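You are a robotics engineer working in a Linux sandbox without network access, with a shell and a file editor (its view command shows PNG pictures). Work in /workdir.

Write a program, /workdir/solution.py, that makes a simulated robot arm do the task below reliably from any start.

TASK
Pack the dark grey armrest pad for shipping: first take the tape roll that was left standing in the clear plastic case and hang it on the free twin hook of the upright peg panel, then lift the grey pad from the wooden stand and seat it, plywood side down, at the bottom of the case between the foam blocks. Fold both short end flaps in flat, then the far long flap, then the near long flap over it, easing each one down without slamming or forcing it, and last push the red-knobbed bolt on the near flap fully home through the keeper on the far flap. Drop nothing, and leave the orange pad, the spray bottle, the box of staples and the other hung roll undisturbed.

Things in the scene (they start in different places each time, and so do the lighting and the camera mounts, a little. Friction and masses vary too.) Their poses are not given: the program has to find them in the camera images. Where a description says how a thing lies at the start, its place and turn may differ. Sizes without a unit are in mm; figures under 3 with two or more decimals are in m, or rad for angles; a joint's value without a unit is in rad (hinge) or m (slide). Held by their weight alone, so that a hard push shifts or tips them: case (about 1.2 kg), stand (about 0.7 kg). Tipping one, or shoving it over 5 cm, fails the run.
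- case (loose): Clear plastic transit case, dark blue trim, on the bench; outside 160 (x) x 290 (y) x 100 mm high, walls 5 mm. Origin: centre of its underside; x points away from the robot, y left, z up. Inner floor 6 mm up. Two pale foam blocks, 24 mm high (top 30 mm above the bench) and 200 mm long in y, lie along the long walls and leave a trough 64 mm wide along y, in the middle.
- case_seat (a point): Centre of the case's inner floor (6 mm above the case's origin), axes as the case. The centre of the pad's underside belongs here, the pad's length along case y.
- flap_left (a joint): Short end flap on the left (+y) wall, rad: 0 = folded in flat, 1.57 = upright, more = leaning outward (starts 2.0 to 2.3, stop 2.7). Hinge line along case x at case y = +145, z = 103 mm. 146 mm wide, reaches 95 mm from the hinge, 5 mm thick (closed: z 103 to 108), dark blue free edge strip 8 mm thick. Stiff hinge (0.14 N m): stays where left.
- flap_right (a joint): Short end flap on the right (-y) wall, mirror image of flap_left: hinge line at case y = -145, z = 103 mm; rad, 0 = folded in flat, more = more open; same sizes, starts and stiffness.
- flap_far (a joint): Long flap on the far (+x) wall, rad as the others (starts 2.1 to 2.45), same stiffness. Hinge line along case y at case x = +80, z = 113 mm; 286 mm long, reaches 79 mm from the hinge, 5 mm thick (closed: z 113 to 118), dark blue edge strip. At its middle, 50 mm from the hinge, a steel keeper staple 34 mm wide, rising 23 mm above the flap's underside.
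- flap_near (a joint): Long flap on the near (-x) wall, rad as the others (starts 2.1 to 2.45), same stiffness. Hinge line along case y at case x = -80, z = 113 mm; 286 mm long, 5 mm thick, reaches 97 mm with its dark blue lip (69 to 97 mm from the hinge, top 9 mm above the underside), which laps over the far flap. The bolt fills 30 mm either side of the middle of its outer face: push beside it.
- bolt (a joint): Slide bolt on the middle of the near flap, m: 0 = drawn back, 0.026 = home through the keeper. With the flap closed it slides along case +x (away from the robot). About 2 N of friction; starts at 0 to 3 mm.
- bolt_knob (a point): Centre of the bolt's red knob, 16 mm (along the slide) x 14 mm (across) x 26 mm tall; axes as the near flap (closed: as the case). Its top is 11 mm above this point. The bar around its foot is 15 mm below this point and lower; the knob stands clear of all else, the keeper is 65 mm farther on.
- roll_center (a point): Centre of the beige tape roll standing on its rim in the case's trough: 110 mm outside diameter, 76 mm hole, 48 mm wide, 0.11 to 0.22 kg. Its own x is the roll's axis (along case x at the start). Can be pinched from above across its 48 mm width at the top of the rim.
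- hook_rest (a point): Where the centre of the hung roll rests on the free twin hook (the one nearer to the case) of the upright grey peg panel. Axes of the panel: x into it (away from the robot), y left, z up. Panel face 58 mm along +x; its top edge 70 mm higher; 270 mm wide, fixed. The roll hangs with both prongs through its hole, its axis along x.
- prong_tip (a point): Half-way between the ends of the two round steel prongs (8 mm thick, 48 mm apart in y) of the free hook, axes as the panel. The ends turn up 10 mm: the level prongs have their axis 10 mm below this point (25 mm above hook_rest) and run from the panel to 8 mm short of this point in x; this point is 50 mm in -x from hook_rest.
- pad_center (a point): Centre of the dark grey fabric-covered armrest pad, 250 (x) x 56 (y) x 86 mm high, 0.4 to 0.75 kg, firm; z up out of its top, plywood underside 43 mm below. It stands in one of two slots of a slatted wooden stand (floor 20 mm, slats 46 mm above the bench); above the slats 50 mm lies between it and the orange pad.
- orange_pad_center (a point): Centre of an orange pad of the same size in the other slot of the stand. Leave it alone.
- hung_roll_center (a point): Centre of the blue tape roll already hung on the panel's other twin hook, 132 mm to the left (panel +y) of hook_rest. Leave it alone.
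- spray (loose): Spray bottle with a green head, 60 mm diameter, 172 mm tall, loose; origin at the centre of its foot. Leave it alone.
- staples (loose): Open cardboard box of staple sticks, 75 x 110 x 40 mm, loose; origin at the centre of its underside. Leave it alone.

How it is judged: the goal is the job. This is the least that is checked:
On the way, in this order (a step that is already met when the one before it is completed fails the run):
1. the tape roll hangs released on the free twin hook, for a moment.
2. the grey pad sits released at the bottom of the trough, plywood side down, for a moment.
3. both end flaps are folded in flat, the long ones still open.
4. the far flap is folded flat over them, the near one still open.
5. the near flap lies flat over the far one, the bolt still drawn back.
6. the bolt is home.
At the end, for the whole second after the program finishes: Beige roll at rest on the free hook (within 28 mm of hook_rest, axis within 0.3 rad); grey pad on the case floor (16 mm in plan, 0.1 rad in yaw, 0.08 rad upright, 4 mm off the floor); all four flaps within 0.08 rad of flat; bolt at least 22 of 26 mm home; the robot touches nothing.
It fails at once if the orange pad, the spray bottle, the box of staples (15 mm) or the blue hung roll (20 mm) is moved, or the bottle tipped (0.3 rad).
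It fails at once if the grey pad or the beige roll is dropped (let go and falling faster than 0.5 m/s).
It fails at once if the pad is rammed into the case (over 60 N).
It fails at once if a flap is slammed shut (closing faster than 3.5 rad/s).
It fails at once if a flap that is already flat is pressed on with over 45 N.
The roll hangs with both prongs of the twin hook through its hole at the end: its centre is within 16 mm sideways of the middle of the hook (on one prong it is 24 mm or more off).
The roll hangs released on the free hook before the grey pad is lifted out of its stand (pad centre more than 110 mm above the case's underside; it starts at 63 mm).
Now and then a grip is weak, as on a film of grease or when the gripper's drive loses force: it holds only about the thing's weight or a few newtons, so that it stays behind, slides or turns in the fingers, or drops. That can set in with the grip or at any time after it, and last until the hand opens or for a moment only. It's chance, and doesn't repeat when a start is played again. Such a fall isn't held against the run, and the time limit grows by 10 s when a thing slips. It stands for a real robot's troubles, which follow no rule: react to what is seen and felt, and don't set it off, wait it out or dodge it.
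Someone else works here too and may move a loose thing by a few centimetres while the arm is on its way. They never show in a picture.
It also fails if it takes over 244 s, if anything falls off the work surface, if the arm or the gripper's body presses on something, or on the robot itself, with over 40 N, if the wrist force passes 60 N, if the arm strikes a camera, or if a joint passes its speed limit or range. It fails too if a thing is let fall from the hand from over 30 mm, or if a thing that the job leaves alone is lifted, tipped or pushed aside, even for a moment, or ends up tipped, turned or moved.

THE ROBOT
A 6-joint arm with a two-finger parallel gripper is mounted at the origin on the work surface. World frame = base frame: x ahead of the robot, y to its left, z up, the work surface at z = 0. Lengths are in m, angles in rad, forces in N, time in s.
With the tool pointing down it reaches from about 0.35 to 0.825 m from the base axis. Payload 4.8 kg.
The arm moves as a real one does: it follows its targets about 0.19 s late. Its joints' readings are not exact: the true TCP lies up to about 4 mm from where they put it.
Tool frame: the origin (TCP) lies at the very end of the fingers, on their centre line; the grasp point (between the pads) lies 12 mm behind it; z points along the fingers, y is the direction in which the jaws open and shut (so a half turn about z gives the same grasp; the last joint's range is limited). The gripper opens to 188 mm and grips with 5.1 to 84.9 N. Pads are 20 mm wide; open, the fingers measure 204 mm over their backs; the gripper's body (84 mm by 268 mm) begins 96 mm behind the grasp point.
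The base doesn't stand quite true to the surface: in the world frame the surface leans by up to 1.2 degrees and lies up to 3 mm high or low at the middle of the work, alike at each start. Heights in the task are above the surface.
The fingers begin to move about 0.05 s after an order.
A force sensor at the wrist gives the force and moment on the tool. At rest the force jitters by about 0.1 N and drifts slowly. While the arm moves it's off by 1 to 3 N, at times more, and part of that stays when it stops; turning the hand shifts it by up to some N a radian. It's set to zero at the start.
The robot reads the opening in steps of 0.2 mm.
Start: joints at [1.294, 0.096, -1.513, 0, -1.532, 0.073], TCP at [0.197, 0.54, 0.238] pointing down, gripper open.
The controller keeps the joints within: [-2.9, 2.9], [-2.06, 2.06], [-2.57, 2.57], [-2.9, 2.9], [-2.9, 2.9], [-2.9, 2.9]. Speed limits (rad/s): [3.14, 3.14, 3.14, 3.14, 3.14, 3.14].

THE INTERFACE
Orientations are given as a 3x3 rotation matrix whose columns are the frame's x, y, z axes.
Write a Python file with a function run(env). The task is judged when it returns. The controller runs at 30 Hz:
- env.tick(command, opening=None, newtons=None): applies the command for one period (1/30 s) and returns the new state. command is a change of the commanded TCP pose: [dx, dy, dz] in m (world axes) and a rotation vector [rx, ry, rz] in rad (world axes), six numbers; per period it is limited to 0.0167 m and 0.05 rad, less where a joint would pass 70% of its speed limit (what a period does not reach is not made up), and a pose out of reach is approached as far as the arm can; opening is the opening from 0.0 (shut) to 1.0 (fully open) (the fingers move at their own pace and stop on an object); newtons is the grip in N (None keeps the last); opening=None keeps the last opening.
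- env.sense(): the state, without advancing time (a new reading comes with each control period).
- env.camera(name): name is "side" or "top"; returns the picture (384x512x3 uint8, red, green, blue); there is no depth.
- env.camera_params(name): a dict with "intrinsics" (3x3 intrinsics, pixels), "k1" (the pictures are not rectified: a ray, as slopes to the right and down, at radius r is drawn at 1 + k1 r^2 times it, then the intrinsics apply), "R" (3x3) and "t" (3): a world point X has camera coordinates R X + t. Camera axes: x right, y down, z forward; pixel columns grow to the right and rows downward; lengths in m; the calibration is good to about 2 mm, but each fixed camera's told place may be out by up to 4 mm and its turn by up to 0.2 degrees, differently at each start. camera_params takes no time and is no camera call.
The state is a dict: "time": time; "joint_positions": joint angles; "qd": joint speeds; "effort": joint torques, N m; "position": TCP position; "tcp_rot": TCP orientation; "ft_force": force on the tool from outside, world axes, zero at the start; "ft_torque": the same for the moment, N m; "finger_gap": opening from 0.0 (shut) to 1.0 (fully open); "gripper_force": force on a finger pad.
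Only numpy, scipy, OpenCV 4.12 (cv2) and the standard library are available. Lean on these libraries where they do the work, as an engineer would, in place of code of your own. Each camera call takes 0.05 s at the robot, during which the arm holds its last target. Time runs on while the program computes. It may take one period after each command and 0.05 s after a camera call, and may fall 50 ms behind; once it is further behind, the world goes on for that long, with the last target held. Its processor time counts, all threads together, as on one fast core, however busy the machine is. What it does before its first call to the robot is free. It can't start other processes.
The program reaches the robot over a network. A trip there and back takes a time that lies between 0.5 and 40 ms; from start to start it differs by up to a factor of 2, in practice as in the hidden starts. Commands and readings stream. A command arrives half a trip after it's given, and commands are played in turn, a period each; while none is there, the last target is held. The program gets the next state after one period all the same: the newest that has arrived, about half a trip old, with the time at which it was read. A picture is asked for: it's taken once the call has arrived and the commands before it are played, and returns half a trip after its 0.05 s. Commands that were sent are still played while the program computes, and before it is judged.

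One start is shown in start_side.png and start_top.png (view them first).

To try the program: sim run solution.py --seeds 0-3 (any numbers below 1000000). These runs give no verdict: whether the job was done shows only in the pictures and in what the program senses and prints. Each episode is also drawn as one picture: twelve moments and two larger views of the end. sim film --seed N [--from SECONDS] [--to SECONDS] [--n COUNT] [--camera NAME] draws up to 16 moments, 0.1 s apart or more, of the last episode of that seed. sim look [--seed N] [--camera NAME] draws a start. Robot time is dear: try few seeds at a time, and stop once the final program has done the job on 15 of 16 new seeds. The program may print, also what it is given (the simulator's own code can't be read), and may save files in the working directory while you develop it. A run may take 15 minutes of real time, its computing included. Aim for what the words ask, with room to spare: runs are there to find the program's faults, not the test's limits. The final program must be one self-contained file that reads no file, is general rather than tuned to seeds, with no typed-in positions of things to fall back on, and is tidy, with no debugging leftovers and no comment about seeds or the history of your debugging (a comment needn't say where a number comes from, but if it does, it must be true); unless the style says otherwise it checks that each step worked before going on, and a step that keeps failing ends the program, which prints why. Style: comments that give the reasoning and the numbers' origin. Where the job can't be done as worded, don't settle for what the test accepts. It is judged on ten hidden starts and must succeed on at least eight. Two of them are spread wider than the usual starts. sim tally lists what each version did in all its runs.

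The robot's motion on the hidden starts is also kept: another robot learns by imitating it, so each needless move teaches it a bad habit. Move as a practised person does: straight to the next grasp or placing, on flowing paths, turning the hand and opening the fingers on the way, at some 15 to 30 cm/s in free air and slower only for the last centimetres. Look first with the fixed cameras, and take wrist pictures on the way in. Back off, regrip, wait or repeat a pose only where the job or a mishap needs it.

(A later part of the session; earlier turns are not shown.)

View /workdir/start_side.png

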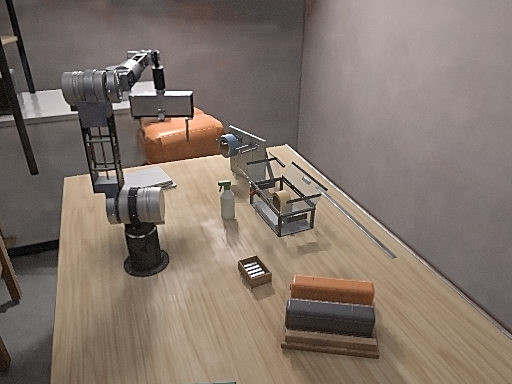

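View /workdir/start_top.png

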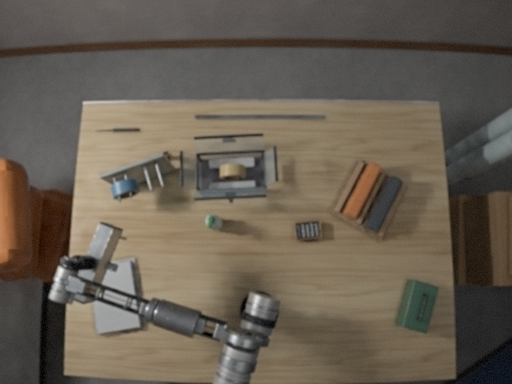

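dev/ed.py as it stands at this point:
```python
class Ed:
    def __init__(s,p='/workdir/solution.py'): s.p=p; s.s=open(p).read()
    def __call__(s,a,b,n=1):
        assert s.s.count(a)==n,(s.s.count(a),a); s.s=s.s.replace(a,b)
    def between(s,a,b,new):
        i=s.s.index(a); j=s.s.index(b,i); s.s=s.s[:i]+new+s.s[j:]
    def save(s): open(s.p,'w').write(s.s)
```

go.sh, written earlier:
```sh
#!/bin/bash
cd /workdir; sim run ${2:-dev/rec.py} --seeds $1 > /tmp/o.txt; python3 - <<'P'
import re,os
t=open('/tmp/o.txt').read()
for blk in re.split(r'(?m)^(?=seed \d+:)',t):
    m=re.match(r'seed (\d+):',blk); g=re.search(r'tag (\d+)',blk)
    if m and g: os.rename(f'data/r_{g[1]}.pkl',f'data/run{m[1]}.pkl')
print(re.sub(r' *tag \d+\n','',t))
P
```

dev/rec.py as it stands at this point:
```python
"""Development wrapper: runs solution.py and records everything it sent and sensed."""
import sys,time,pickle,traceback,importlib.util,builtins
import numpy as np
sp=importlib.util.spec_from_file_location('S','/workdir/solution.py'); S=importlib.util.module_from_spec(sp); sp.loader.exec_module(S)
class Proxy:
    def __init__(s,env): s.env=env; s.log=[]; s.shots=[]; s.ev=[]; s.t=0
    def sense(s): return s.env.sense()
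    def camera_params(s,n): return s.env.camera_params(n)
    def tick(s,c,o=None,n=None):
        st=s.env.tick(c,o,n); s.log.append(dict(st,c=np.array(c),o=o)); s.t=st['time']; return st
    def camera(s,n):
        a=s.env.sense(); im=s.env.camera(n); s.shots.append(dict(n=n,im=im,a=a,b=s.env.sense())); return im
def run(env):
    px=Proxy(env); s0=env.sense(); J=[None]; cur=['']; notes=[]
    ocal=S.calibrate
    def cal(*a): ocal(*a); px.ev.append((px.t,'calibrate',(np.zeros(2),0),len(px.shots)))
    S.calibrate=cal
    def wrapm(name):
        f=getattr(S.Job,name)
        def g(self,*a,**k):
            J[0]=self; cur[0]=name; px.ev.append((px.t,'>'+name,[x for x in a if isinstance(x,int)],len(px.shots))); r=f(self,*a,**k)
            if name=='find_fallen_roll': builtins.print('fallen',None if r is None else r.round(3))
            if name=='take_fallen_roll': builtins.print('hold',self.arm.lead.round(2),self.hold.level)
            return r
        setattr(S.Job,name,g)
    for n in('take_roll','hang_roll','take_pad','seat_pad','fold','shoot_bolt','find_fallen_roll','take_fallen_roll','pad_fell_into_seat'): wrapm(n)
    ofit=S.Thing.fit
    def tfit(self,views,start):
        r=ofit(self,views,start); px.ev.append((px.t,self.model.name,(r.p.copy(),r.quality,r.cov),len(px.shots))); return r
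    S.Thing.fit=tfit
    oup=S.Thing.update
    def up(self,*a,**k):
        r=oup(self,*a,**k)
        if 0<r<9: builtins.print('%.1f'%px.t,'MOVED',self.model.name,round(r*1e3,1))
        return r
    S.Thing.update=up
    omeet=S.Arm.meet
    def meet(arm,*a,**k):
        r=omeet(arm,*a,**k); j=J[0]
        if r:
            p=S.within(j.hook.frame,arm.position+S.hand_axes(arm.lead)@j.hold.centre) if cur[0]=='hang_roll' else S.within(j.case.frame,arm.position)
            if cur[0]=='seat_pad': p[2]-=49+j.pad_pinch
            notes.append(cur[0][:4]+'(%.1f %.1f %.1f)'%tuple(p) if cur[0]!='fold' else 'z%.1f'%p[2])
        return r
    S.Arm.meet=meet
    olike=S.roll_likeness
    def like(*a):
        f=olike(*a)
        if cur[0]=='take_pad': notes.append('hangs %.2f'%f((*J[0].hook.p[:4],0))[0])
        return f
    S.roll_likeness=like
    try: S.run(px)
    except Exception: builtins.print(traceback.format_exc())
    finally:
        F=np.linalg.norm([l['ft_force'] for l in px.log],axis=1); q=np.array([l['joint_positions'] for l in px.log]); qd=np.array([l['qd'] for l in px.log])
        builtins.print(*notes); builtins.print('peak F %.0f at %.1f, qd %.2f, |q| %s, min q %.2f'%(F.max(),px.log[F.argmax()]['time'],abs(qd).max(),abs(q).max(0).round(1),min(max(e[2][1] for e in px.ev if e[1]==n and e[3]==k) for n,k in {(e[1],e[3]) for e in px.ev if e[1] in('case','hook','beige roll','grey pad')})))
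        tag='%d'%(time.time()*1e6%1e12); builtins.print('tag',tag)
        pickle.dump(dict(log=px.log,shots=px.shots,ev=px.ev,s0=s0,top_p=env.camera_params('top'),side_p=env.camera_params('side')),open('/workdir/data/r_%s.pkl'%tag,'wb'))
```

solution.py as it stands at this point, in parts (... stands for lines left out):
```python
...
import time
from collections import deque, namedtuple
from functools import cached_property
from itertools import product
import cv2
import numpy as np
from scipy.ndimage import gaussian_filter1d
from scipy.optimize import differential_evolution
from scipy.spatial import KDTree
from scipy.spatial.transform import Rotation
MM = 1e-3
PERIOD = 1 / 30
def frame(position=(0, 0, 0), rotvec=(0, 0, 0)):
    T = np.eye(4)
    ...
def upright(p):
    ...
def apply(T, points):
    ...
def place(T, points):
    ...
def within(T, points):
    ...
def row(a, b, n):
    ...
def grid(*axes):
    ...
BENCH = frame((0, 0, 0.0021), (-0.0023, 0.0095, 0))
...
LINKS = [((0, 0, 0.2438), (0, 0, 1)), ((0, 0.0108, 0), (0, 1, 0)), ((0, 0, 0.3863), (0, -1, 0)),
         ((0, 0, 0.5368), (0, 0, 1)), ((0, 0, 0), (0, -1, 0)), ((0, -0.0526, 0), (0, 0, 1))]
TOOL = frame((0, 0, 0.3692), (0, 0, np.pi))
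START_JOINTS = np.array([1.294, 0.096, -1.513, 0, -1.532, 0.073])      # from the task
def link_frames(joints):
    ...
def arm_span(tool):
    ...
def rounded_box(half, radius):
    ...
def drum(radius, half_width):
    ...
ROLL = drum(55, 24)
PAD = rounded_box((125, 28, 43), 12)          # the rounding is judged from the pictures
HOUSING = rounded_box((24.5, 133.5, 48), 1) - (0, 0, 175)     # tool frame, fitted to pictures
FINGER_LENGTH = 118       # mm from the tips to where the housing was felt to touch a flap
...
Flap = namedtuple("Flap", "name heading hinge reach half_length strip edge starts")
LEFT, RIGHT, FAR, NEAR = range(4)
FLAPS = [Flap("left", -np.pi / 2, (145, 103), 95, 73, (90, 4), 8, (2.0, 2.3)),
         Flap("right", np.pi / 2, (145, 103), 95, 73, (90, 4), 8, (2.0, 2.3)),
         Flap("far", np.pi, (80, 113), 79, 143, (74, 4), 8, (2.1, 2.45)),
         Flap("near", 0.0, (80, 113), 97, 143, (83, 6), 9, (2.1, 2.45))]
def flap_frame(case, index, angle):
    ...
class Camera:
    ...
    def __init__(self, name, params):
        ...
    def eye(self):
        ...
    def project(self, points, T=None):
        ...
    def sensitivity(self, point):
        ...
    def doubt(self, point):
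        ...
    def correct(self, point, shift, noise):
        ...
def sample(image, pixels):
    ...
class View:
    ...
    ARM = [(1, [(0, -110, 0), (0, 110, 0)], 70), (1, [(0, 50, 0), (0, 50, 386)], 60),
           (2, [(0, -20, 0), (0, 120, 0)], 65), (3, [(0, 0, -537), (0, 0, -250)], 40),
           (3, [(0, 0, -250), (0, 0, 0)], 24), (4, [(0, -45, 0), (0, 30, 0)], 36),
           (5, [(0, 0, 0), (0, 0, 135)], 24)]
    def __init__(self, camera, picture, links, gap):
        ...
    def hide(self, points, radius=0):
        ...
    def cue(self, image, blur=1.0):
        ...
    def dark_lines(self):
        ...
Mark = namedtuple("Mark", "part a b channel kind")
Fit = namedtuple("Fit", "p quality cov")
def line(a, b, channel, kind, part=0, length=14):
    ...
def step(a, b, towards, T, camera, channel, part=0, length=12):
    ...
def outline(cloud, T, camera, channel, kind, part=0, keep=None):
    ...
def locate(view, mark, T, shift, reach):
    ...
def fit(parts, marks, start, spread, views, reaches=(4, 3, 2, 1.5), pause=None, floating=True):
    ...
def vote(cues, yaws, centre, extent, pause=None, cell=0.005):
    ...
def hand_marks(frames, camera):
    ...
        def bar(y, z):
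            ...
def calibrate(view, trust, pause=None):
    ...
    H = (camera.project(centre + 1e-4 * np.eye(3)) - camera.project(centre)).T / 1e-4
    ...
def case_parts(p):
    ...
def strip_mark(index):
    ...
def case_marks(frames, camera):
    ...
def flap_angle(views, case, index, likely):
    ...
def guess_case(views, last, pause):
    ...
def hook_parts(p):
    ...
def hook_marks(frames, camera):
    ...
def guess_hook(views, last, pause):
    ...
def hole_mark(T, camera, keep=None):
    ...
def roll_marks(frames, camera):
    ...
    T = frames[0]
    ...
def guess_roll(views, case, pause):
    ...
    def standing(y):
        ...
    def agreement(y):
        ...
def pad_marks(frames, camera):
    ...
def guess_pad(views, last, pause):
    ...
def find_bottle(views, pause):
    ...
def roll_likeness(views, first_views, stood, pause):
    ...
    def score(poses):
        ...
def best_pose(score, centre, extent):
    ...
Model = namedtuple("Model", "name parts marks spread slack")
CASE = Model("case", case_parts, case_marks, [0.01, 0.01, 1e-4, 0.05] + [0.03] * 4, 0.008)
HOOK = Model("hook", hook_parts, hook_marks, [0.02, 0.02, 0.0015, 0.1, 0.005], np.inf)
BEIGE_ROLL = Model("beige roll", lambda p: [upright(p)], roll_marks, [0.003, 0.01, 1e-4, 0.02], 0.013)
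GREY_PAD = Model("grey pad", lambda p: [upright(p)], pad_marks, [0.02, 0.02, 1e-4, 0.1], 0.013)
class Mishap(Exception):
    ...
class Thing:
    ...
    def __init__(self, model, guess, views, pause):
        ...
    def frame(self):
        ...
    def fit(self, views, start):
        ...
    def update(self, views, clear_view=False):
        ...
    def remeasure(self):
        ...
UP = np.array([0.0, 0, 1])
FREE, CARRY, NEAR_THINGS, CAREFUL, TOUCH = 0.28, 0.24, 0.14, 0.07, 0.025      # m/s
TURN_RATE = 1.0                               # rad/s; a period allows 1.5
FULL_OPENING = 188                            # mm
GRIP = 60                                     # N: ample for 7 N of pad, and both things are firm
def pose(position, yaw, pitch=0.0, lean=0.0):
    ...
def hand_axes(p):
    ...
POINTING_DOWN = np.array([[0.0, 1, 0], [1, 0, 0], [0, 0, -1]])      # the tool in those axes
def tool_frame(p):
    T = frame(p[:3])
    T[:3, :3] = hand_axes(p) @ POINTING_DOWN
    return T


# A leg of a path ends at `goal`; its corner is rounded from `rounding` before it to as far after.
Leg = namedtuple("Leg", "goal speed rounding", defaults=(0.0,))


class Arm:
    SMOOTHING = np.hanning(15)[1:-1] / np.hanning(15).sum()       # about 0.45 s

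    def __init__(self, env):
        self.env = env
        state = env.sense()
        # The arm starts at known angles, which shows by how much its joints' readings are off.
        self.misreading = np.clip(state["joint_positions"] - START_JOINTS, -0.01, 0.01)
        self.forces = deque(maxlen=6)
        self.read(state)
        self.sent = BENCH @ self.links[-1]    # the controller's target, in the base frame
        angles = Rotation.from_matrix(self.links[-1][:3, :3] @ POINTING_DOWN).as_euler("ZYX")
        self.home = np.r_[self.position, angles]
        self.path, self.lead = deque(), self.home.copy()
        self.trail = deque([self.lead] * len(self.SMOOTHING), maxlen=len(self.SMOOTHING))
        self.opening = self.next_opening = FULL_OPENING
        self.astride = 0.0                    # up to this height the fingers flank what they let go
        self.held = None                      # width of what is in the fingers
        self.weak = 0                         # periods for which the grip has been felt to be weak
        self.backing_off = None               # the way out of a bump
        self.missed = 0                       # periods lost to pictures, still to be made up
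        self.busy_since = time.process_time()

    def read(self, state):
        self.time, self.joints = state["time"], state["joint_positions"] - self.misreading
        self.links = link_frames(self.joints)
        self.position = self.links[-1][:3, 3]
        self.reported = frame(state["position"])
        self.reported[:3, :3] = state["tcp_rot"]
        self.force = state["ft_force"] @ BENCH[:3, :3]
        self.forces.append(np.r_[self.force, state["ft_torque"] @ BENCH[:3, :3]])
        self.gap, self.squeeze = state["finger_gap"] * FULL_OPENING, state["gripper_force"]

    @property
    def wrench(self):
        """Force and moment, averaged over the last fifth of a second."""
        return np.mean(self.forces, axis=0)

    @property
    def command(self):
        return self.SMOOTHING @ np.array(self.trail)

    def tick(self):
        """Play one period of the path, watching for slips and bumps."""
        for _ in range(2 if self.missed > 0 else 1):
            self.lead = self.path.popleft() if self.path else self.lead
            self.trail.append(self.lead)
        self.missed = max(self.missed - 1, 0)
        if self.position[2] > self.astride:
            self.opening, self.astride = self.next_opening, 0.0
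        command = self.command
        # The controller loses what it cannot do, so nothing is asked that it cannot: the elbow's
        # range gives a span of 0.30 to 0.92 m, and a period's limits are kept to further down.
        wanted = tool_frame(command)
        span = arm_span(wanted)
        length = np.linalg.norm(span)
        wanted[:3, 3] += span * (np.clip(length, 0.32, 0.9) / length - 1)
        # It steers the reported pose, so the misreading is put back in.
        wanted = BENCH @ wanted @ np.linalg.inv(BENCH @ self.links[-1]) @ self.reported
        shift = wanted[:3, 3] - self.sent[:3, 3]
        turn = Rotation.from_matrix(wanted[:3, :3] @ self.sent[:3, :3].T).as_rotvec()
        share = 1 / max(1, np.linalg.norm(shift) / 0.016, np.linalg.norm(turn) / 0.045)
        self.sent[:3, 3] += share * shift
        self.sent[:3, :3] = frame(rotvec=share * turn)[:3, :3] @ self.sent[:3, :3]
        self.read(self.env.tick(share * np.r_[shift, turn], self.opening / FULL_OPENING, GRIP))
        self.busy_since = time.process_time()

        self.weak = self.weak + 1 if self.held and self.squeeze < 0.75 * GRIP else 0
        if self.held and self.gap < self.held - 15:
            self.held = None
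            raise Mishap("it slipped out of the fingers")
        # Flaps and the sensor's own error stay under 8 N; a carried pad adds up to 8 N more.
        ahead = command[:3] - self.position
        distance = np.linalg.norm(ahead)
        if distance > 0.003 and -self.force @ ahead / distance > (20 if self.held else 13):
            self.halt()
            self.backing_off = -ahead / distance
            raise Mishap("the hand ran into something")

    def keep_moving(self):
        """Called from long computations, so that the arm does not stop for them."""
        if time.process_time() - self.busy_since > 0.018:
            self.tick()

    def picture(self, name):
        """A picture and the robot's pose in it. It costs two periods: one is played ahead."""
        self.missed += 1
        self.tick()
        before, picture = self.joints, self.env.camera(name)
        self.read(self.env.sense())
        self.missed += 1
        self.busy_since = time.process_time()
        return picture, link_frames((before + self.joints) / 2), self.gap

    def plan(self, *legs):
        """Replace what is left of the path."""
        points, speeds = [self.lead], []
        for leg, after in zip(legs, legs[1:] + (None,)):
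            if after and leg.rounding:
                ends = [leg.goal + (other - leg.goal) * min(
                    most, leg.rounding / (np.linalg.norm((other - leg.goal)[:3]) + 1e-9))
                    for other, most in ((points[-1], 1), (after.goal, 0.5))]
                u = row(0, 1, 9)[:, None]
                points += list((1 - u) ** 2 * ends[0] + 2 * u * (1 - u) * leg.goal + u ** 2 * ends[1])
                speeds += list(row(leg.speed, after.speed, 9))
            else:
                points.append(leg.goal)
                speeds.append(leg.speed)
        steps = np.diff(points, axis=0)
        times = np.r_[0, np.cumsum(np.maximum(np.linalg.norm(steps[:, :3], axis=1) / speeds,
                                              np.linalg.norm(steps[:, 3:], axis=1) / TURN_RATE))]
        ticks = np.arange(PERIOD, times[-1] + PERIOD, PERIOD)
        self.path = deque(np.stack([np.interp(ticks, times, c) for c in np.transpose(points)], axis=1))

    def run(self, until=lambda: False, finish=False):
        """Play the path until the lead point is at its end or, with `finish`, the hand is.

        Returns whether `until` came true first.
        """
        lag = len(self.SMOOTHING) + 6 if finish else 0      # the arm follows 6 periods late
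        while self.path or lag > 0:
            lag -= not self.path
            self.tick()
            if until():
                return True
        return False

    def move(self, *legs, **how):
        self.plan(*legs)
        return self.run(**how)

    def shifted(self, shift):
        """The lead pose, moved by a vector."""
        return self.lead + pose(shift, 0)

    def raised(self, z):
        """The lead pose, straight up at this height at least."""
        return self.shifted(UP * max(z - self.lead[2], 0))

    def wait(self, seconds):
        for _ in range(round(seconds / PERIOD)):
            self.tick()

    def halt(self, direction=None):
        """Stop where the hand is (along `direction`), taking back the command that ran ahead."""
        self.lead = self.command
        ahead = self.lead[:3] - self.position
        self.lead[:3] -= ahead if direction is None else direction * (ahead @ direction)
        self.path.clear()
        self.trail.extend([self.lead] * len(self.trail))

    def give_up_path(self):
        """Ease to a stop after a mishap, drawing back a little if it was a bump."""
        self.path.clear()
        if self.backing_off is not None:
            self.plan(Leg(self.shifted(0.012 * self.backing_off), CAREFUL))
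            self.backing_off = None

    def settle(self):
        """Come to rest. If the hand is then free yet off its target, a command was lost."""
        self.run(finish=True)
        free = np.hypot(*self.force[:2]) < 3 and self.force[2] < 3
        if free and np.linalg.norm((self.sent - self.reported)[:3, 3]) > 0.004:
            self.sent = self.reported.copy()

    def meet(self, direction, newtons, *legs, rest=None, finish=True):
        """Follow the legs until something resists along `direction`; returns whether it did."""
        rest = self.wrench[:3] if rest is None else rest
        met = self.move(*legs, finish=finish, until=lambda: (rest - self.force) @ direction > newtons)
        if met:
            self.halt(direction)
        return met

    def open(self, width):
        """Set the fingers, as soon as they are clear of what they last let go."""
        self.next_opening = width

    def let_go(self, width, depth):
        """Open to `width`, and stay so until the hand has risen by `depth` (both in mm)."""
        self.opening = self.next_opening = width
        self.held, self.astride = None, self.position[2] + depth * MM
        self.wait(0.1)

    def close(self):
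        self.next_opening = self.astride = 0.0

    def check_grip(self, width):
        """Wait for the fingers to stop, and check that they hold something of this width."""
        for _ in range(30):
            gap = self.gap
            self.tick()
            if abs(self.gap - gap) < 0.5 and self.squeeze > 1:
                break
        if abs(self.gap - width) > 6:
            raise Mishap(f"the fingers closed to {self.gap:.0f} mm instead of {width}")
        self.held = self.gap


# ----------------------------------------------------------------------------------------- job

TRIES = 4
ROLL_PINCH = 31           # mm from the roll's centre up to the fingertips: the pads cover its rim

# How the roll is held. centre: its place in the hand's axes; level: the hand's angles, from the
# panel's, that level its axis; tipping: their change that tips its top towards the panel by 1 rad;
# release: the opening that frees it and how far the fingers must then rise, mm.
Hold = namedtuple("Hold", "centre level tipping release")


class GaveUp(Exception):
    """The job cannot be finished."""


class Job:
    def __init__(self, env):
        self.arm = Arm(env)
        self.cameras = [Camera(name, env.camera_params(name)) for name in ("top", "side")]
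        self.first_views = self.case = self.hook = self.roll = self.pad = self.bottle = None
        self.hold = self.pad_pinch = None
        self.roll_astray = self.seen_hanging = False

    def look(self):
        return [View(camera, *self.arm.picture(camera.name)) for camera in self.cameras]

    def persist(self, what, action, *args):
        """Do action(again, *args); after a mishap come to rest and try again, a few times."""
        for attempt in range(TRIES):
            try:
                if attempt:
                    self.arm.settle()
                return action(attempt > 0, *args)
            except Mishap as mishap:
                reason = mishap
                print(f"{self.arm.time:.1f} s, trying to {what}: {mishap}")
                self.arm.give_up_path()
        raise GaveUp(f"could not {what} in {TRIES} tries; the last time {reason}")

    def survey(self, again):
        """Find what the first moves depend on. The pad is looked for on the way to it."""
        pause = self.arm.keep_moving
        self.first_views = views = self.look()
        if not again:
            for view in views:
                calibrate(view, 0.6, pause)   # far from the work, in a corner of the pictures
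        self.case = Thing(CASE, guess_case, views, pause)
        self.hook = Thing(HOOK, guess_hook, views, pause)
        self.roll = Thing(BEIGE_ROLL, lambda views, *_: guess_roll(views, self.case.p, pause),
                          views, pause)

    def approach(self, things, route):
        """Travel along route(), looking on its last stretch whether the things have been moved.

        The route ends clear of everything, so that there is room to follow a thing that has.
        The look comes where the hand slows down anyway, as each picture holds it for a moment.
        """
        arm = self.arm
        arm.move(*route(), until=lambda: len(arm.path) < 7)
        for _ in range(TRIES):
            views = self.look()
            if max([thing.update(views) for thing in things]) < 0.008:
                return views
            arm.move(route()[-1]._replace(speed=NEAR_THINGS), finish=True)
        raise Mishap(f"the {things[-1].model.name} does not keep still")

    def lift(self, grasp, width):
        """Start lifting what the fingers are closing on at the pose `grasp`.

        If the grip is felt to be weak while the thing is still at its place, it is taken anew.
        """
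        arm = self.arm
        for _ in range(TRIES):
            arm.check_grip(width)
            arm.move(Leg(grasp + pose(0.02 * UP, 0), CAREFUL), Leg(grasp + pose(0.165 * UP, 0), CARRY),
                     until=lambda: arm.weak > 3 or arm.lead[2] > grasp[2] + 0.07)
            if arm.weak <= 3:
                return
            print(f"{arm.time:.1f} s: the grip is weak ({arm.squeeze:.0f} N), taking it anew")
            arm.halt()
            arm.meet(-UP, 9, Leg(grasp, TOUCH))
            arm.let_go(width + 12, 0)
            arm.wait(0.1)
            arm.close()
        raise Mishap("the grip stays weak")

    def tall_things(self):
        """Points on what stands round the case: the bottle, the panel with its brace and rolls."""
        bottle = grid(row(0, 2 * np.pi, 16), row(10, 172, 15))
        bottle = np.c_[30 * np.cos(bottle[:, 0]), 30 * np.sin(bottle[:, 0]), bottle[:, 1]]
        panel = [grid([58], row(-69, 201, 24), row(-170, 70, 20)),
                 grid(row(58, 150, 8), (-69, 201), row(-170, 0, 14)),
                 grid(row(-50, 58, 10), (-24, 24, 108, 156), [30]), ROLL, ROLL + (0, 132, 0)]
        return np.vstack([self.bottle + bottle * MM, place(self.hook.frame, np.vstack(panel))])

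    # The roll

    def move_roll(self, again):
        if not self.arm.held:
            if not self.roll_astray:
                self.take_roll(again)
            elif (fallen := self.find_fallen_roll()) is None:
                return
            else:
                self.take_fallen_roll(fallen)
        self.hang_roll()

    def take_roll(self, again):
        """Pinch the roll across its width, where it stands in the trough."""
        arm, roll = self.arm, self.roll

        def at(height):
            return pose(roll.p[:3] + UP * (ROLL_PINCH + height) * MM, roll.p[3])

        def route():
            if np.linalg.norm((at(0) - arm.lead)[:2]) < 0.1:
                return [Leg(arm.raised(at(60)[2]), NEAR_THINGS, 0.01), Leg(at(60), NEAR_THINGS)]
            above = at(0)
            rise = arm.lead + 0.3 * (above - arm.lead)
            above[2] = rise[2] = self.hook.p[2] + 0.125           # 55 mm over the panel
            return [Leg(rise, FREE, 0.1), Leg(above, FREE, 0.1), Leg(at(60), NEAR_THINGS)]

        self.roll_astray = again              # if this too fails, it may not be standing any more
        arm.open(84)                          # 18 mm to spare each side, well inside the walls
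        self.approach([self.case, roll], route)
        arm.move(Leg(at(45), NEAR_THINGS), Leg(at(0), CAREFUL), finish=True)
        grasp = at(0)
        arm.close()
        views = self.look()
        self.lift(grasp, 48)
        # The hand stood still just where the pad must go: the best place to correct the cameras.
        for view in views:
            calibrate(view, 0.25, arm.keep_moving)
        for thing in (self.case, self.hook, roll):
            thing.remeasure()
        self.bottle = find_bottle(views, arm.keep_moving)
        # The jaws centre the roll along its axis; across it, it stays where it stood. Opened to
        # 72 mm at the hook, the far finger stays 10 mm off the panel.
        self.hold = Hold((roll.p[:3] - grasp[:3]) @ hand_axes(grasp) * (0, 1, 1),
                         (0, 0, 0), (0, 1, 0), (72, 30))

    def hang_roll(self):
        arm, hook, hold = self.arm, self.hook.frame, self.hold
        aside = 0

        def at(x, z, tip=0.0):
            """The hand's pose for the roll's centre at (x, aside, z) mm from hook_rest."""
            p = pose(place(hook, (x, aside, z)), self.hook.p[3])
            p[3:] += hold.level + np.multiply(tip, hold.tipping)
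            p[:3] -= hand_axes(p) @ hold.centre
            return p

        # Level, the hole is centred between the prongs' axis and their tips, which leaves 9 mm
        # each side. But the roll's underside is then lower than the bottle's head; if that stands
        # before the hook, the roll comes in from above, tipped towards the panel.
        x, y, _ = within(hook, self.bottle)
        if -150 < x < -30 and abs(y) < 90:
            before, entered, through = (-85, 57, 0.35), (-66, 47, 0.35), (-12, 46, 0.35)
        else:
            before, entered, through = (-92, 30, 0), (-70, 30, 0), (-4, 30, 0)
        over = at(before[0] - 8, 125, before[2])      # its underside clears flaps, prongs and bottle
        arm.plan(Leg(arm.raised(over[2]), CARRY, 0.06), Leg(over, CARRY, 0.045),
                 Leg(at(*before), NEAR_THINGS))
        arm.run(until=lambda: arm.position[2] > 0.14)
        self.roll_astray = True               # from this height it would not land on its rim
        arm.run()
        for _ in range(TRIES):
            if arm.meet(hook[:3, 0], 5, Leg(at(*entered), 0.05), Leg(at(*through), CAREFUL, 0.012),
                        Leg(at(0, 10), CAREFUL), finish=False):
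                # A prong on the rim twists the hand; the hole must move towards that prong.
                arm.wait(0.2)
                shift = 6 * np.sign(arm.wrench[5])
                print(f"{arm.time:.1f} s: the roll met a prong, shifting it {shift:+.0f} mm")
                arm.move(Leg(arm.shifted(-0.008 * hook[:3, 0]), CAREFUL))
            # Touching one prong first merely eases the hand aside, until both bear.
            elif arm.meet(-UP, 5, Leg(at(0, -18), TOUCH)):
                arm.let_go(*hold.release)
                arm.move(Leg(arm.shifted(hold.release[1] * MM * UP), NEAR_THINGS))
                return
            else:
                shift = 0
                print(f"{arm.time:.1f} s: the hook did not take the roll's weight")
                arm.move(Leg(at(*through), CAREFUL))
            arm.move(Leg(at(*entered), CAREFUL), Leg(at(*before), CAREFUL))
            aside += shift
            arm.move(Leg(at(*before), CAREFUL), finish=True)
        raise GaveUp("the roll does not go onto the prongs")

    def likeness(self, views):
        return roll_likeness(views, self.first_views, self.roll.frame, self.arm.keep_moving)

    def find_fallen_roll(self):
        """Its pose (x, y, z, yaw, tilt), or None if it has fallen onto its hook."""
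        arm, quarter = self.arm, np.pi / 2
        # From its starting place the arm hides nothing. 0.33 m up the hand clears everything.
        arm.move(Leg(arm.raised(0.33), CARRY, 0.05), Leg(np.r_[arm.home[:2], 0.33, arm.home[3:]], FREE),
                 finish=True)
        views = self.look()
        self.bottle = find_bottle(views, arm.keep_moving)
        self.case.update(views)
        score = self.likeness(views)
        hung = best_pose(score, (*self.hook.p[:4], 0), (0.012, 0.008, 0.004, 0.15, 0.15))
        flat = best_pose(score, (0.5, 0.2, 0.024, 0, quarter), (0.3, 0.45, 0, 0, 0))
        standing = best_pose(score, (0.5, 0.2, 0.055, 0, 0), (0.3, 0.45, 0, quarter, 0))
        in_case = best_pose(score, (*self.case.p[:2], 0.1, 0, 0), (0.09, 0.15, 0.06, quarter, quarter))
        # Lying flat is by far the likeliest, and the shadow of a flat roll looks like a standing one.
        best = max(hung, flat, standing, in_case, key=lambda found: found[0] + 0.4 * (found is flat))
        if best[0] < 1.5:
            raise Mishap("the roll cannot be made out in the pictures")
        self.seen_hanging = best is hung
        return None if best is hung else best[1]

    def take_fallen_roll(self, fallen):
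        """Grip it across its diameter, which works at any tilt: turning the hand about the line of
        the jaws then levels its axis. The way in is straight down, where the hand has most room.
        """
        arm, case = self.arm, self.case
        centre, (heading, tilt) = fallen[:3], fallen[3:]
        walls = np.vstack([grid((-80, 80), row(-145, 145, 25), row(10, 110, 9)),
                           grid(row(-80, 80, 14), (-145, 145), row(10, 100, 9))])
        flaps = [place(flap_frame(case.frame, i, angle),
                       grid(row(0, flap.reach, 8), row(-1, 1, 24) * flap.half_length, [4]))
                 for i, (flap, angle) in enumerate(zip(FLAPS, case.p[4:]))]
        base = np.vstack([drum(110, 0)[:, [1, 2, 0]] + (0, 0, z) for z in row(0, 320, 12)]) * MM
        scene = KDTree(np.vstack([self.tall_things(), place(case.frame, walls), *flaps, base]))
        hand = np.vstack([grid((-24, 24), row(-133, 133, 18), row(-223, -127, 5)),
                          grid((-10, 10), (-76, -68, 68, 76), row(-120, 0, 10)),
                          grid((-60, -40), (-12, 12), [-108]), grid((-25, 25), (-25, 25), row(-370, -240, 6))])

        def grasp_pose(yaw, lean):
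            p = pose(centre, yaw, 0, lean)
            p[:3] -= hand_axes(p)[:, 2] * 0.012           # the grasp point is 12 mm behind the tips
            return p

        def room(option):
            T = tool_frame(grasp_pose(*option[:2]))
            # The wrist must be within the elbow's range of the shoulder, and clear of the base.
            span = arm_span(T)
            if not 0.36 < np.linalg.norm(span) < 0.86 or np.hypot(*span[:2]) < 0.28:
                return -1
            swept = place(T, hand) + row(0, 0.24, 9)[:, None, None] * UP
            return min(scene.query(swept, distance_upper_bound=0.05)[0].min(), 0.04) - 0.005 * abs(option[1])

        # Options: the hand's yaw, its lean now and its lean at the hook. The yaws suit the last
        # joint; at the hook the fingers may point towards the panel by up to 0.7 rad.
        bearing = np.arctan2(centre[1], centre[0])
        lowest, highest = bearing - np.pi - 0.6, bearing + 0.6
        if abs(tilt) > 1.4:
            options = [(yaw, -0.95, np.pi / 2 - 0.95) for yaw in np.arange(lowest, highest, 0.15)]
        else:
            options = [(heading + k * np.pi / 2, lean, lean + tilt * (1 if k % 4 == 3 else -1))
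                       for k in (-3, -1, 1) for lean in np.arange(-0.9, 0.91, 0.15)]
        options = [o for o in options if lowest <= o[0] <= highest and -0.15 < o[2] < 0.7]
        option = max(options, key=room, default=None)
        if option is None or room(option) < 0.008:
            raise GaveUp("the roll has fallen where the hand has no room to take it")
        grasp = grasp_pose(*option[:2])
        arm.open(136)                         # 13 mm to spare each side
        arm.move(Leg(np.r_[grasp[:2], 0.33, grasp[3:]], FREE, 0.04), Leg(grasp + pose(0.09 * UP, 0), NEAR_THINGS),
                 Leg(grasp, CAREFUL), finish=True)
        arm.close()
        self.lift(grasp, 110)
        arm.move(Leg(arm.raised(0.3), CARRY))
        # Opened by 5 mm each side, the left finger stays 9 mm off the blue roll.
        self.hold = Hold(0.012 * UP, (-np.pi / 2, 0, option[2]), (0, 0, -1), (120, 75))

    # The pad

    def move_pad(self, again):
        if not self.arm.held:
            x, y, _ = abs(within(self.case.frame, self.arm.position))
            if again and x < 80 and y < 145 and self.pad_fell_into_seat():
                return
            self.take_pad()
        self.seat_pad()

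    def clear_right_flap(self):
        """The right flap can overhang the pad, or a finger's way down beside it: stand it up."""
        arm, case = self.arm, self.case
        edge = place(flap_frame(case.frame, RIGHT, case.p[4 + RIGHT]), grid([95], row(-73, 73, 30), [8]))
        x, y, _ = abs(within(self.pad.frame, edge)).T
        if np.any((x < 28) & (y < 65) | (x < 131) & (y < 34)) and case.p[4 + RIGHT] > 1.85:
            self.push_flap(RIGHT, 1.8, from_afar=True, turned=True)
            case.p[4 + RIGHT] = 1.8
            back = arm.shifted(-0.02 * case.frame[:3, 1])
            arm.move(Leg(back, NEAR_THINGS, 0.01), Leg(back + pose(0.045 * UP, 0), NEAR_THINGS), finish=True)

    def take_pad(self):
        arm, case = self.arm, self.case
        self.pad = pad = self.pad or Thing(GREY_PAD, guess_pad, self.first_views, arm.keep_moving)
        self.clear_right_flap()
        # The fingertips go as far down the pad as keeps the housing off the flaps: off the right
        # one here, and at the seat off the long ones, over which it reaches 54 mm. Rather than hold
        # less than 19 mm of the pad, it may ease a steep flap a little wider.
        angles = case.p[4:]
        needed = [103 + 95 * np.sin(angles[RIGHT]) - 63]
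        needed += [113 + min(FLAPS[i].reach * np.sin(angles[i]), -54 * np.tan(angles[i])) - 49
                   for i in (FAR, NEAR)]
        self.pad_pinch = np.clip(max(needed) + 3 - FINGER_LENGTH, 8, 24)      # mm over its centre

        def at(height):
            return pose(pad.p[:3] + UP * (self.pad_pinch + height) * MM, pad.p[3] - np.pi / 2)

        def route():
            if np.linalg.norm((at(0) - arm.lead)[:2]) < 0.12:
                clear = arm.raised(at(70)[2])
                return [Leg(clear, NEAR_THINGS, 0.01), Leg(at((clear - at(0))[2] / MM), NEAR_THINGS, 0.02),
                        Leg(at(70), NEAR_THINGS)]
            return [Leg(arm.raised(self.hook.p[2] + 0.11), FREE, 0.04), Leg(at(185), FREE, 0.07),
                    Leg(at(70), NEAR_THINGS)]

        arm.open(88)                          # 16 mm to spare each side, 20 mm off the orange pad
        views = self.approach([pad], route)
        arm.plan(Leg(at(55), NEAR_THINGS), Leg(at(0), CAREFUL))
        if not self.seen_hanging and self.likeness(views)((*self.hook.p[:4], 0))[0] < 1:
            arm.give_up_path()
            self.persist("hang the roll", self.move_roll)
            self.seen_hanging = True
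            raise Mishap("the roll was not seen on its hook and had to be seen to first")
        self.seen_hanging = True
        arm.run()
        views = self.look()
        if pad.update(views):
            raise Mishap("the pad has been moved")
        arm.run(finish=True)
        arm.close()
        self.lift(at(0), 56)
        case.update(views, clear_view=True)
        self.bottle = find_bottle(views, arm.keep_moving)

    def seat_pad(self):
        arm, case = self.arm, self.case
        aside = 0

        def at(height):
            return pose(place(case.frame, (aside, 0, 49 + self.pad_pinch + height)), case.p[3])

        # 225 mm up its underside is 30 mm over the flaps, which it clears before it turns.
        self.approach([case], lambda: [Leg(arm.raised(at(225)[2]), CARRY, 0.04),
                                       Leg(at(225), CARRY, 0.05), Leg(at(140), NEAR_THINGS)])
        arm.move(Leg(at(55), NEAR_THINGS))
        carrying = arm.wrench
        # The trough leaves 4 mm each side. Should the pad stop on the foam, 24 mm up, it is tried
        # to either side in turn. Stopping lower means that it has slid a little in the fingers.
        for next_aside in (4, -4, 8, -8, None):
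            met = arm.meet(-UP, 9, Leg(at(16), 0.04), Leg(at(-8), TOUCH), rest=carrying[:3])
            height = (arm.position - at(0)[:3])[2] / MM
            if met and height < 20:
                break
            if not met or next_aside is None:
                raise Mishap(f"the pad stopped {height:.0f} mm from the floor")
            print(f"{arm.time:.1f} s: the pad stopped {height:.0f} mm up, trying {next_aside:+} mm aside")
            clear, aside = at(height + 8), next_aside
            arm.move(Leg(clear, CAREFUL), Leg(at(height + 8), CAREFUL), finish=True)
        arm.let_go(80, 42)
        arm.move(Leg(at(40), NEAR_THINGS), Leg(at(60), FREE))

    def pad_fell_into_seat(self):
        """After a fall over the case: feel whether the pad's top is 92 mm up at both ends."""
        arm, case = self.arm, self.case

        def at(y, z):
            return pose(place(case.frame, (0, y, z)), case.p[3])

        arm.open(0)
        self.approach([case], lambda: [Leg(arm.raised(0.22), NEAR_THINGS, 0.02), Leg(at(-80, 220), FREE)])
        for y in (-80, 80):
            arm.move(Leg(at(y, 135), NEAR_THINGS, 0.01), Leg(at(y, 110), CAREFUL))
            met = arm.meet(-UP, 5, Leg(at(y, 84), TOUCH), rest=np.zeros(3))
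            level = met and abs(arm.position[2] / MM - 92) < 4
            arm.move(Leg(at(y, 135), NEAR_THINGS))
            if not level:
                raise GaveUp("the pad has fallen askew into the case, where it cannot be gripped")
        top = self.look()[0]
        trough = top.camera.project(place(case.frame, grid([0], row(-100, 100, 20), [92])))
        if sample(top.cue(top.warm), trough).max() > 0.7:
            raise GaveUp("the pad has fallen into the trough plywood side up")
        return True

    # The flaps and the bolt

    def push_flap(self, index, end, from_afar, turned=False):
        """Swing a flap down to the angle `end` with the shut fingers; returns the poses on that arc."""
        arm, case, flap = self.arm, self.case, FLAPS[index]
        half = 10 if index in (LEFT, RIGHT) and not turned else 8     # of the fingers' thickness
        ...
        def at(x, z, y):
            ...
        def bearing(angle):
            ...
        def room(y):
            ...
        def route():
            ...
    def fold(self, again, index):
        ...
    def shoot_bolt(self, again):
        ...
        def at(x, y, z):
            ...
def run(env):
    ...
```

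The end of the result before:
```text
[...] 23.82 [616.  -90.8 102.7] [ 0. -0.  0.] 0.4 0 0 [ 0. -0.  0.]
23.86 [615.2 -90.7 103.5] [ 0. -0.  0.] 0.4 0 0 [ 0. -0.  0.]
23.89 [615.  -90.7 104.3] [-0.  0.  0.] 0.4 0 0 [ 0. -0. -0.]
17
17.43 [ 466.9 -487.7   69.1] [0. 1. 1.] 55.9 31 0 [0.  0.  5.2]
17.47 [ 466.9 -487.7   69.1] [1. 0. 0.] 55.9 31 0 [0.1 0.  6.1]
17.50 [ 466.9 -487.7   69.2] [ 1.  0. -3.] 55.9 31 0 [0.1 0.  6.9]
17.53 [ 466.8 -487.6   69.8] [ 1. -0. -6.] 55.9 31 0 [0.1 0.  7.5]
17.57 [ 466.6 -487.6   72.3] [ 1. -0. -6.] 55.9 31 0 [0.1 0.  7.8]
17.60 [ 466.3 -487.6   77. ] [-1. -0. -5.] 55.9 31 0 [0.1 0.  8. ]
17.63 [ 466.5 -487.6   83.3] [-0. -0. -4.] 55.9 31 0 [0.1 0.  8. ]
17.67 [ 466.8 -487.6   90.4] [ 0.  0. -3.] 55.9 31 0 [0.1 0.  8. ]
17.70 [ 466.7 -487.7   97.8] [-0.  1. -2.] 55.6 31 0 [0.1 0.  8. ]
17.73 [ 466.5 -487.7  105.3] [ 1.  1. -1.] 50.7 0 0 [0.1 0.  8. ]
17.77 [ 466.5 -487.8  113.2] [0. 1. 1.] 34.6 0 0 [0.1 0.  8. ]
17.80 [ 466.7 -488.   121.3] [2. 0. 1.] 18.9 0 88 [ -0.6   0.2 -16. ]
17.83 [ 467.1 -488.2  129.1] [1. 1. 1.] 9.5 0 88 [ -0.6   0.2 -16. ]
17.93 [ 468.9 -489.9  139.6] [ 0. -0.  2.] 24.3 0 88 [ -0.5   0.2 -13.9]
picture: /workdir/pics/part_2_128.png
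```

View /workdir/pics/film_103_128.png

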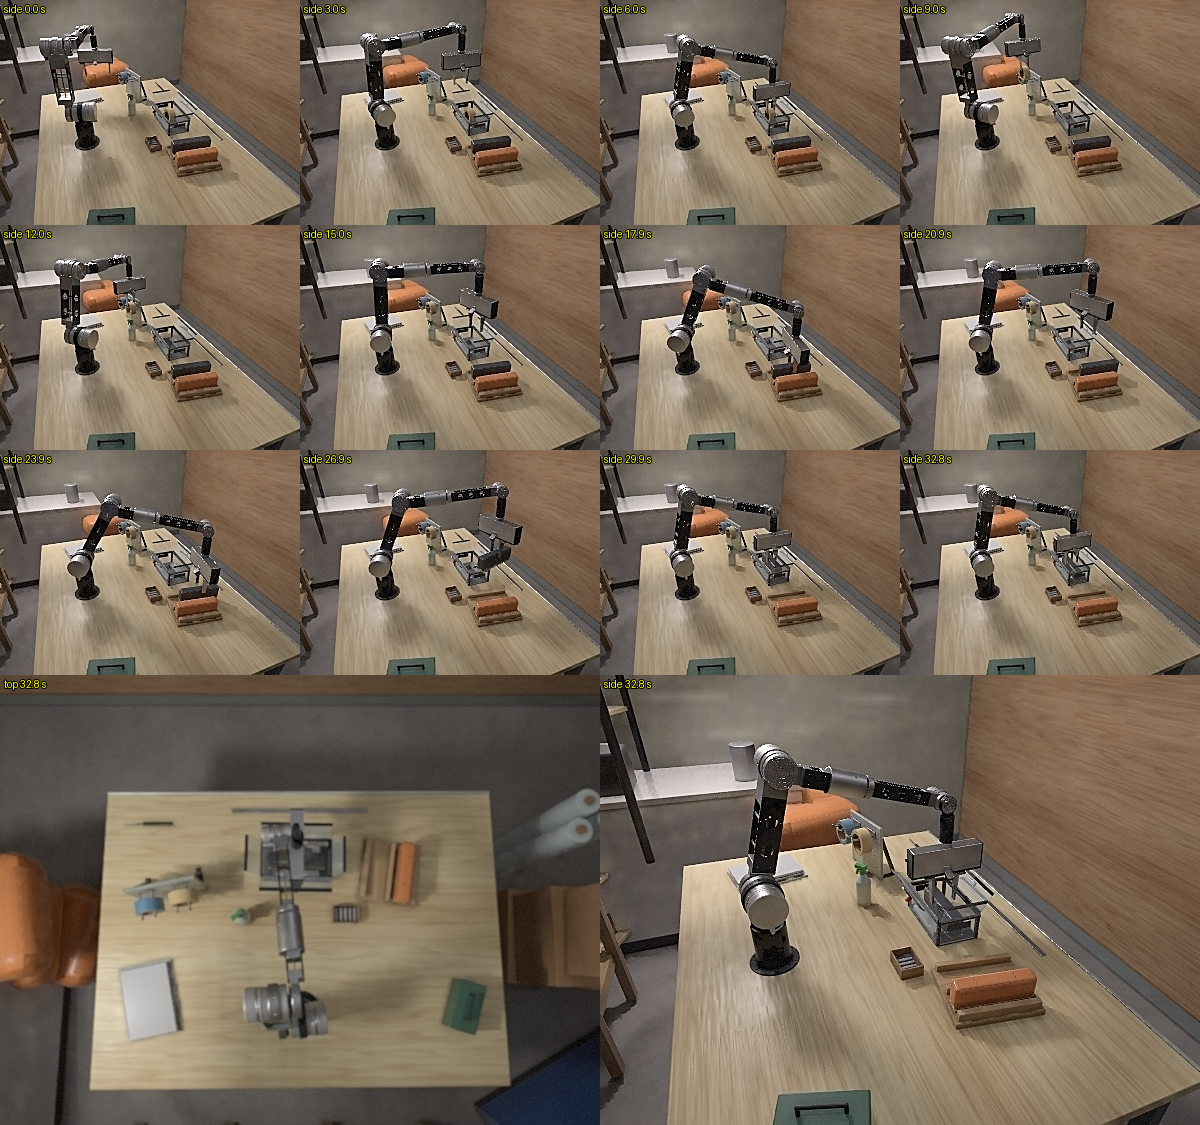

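```bash
cd /workdir/dev && python3 - <<'E'
from ed import Ed
e=Ed()
e('''        if self.held and self.gap < self.held - 15:
            self.held = None
''','''        if self.held and self.gap < self.held - 5:
            # Left to close, the fingers would wedge on top of it or be driven into it.
            self.open(self.held + 12)
            self.held = None
''')
e('''        if abs(self.gap - width) > 6:
            raise Mishap(f"the fingers closed to {self.gap:.0f} mm instead of {width}")
        self.held = self.gap
''','''            if self.gap < width - 5:
                break
        if abs(self.gap - width) > 5:
            self.open(max(self.gap, width) + 12)
            raise Mishap(f"the fingers closed to {self.gap:.0f} mm instead of {width}")
        self.held = width
''')
e('''            if abs(self.gap - gap) < 0.5 and self.squeeze > 1:
                break
            if self.gap < width - 5:
                break
''','''            if self.gap < width - 5 or abs(self.gap - gap) < 0.5 and self.squeeze > 0.5 * GRIP:
                break
''')
e.between("    def move_pad(self","    def clear_right_flap",'''    def move_pad(self, again):
        x, y, _ = abs(within(self.case.frame, self.arm.position))
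        if not self.arm.held:
            tops = self.feel_trough() if again and x < 80 and y < 145 else []
            if len(tops) == 2 and np.allclose(tops, 92, atol=4):
                return self.check_pad_side()
            if tops:
                self.regrip_pad()
            else:
                self.take_pad()
        self.seat_pad()

''')
e('''        # 225 mm up its underside is 30 mm over the flaps, which it clears before it turns.
        self.approach([case], lambda: [Leg(arm.raised(at(225)[2]), CARRY, 0.04),
                                       Leg(at(225), CARRY, 0.05), Leg(at(140), NEAR_THINGS)])
''','''        def route():
            if np.linalg.norm((at(0) - arm.lead)[:2]) < 0.03:
                return [Leg(arm.raised(at(60)[2]), NEAR_THINGS), Leg(at(60), NEAR_THINGS)]
            # 225 mm up its underside is 30 mm over the flaps, which it clears before it turns.
            return [Leg(arm.raised(at(225)[2]), CARRY, 0.04), Leg(at(225), CARRY, 0.05),
                    Leg(at(140), NEAR_THINGS)]

        self.approach([case], route)
''')
e("Leg(at(-8), TOUCH), rest=carrying[:3])","Leg(at(-14), TOUCH), rest=carrying[:3])")
e.between("    def pad_fell_into_seat","    # The flaps and the bolt",'''    def over_trough(self, y, z):
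        return pose(place(self.case.frame, (0, y, z)), self.case.p[3])

    def feel_trough(self):
        """After a fall over the case: the heights (mm) at which the pad is felt near its two ends.

        Grey on grey and behind clear walls, it shows too poorly there to be measured in pictures.
        """
        arm, at, tops = self.arm, self.over_trough, []
        arm.move(Leg(arm.raised(0.22), NEAR_THINGS), until=lambda: arm.position[2] > 0.14)
        arm.open(0)
        self.approach([self.case], lambda: [Leg(arm.raised(0.22), NEAR_THINGS, 0.02), Leg(at(-80, 200), FREE)])
        for y in (-80, 80):
            arm.move(Leg(at(y, 140), NEAR_THINGS, 0.01), Leg(at(y, 125), CAREFUL))
            if arm.meet(-UP, 5, Leg(at(y, 66), 0.035), rest=np.zeros(3)):
                tops.append(arm.position[2] / MM)
            arm.move(Leg(at(y, 140), NEAR_THINGS))
        return tops

    def check_pad_side(self):
        top = self.look()[0]
        trough = top.camera.project(place(self.case.frame, grid([0], row(-100, 100, 20), [92])))
        if sample(top.cue(top.warm), trough).max() > 0.7:
            raise GaveUp("the pad has fallen into the trough plywood side up")

    def regrip_pad(self):
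        """A pad with one edge up on the foam is stood upright by the jaws closing on it."""
        arm, at = self.arm, self.over_trough
        arm.open(120)                         # as wide as the walls allow
        arm.move(Leg(at(0, 140), NEAR_THINGS), finish=True)
        arm.meet(-UP, 5, Leg(at(0, 49 + self.pad_pinch + 6), 0.035), rest=np.zeros(3))
        arm.move(Leg(arm.shifted(0.002 * UP), TOUCH))
        arm.close()
        self.lift(arm.lead, 56)

''')
e.save()
e=Ed('rec.py'); e("'pad_fell_into_seat'","'feel_trough','regrip_pad'"); e.save()
E
cd ..; echo '{"lo":4.3,"hi":5.2,"width":56}' > dev/drop.json; dev/go.sh 126,127 dev/drop.py;  echo '{"lo":3.7,"hi":4.2,"width":56}' > dev/drop.json; dev/go.sh 112,113,120 dev/drop.py
```

```text
seed 126: ran (32.1 s)
  peaks (forces smoothed over 0.04 s; joint_speed as a share of its limit): {'wrist_N': 17.85, 'joint_speed': 0.25}
  printed:
    INJECT after 4.44 at [ 0.609 -0.091  0.127]
    23.3 s, trying to seat the pad: it slipped out of the fingers
    Stopped at 30.8 s: END OF TEST.
    hang(1.2 -2.2 0.0) hangs 3.20 feel(0.3 -80.2 91.8) feel(0.4 80.5 91.7)
    peak F 18 at 30.3, qd 0.79, |q| [1.3 0.4 1.7 0.  1.7 1.9], min q 0.75
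seed 127: ran (53.34 s)
  peaks (forces smoothed over 0.04 s; joint_speed as a share of its limit): {'wrist_N': 36.48, 'joint_speed': 0.25}
  printed:
    INJECT after 4.85 at [ 0.584 -0.021  0.1  ]
    22.1 s: the pad stopped 29 mm up, trying +4 mm aside
    23.6 s: the pad stopped 28 mm up, trying -4 mm aside
    25.1 s: the pad stopped 28 mm up, trying +8 mm aside
    26.8 s: the pad stopped 28 mm up, trying -8 mm aside
    28.4 s, trying to seat the pad: the pad stopped 28 mm from the floor
    30.1 s: the pad stopped 52 mm up, trying +4 mm aside
    31.6 s: the pad stopped 52 mm up, trying -4 mm aside
    33.2 s: the pad stopped 52 mm up, trying +8 mm aside
    34.8 s: the pad stopped 52 mm up, trying -8 mm aside
    37.0 s, trying to seat the pad: the pad stopped 28 mm from the floor
    38.0 MOVED case 11.0
    40.2 s: the pad stopped 28 mm up, trying +4 mm aside
    41.7 s: the pad stopped 28 mm up, trying -4 mm aside
    43.3 s, trying to seat the pad: the hand ran into something
    45.1 s: the pad stopped 52 mm up, trying +4 mm aside
    46.6 s: the pad stopped 52 mm up, trying -4 mm aside
    48.7 s: the pad stopped 28 mm up, trying +8 mm aside
    50.3 s: the pad stopped 28 mm up, trying -8 mm aside
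    52.0 s, trying to seat the pad: the pad stopped 28 mm from the floor
    Stopped at 52.0 s: could not seat the pad in 4 tries; the last time the pad stopped 28 mm from the floor.
    hang(0.6 -1.5 0.9) hangs 3.40 seat(0.8 -0.6 29.2) seat(4.7 -0.7 28.3) seat(-2.8 -1.3 28.0) seat(9.7 -0.5 28.2) seat(-8.1 1.2 28.1) seat(-0.9 -0.1 52.2) seat(6.4 -0.5 52.0) seat(-3.3 -0.3 52.1) seat(10.1 -0.7 52.1) seat(-7.9 -0.1 28.3) seat(0.4 -0.3 28.2) seat(4.7 -1.3 28.2) seat(3.4 -1.2 51.8) seat(6.1 -0.3 52.0) seat(-4.0 -0.1 28.2) seat(11.3 -0.8 28.1) seat(-8.1 1.5 28.0)
    peak F 26 at 50.3, qd 0.78, |q| [1.3 0.4 1.7 0.2 2.  1.7], min q 0.64
seed 126 drawn, picture: /workdir/pics/film_105_126.png
seed 127 drawn, picture: /workdir/pics/film_105_127.png
2 run

seed 112: ran (49.83 s, 0.05 s of it while the program computed)
  peaks (forces smoothed over 0.04 s; joint_speed as a share of its limit): {'wrist_N': 29.06, 'joint_speed': 0.21}
  printed:
    INJECT after 4.08 at [0.563 0.059 0.213]
    22.1 s, trying to seat the pad: it slipped out of the fingers
    34.3 s, trying to seat the pad: the hand ran into something
    34.8 s, trying to seat the pad: the hand ran into something
    37.0 MOVED case 8.3
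    48.5 s, trying to seat the pad: the fingers closed to 51 mm instead of 56
    Stopped at 48.5 s: could not seat the pad in 4 tries; the last time the fingers closed to 51 mm instead of 56.
    hang(0.6 -2.0 1.2) hangs 3.18 feel(0.3 -80.4 80.5) feel(0.4 79.8 80.2) feel(0.3 -80.4 81.7) feel(0.2 79.8 81.6)
    peak F 31 at 34.9, qd 0.67, |q| [1.3 0.5 1.8 0.  1.7 1.4], min q 0.66
seed 113: ran (30.34 s)
  peaks (forces smoothed over 0.04 s; joint_speed as a share of its limit): {'wrist_N': 22.76, 'joint_speed': 0.25}
  printed:
    INJECT after 4.11 at [ 0.6   -0.065  0.171]
    21.6 s, trying to seat the pad: it slipped out of the fingers
    Stopped at 29.0 s: END OF TEST.
    hang(0.3 -2.0 -0.3) hangs 2.91 feel(0.2 -80.0 91.8) feel(0.2 80.4 91.6)
    peak F 23 at 28.6, qd 0.79, |q| [1.3 0.4 1.7 0.1 2.  1.8], min q 0.55
seed 120: ran (32.6 s)
  peaks (forces smoothed over 0.04 s; joint_speed as a share of its limit): {'wrist_N': 21.69, 'joint_speed': 0.23}
  printed:
    5.8 s: the grip is weak (27 N), taking it anew
    INJECT after 4.07 at [0.615 0.071 0.211]
    23.9 s, trying to seat the pad: it slipped out of the fingers
    Stopped at 31.3 s: END OF TEST.
    hang(0.5 -0.9 0.7) hangs 3.20 feel(0.2 -80.1 91.7) feel(0.0 80.7 91.6)
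    peak F 22 at 30.9, qd 0.72, |q| [1.3 0.5 1.6 0.  1.7 1.6], min q 0.65
seed 112 drawn, picture: /workdir/pics/film_108_112.png
seed 113 drawn, picture: /workdir/pics/film_108_113.png
seed 120 drawn, picture: /workdir/pics/film_108_120.png
3 run
```

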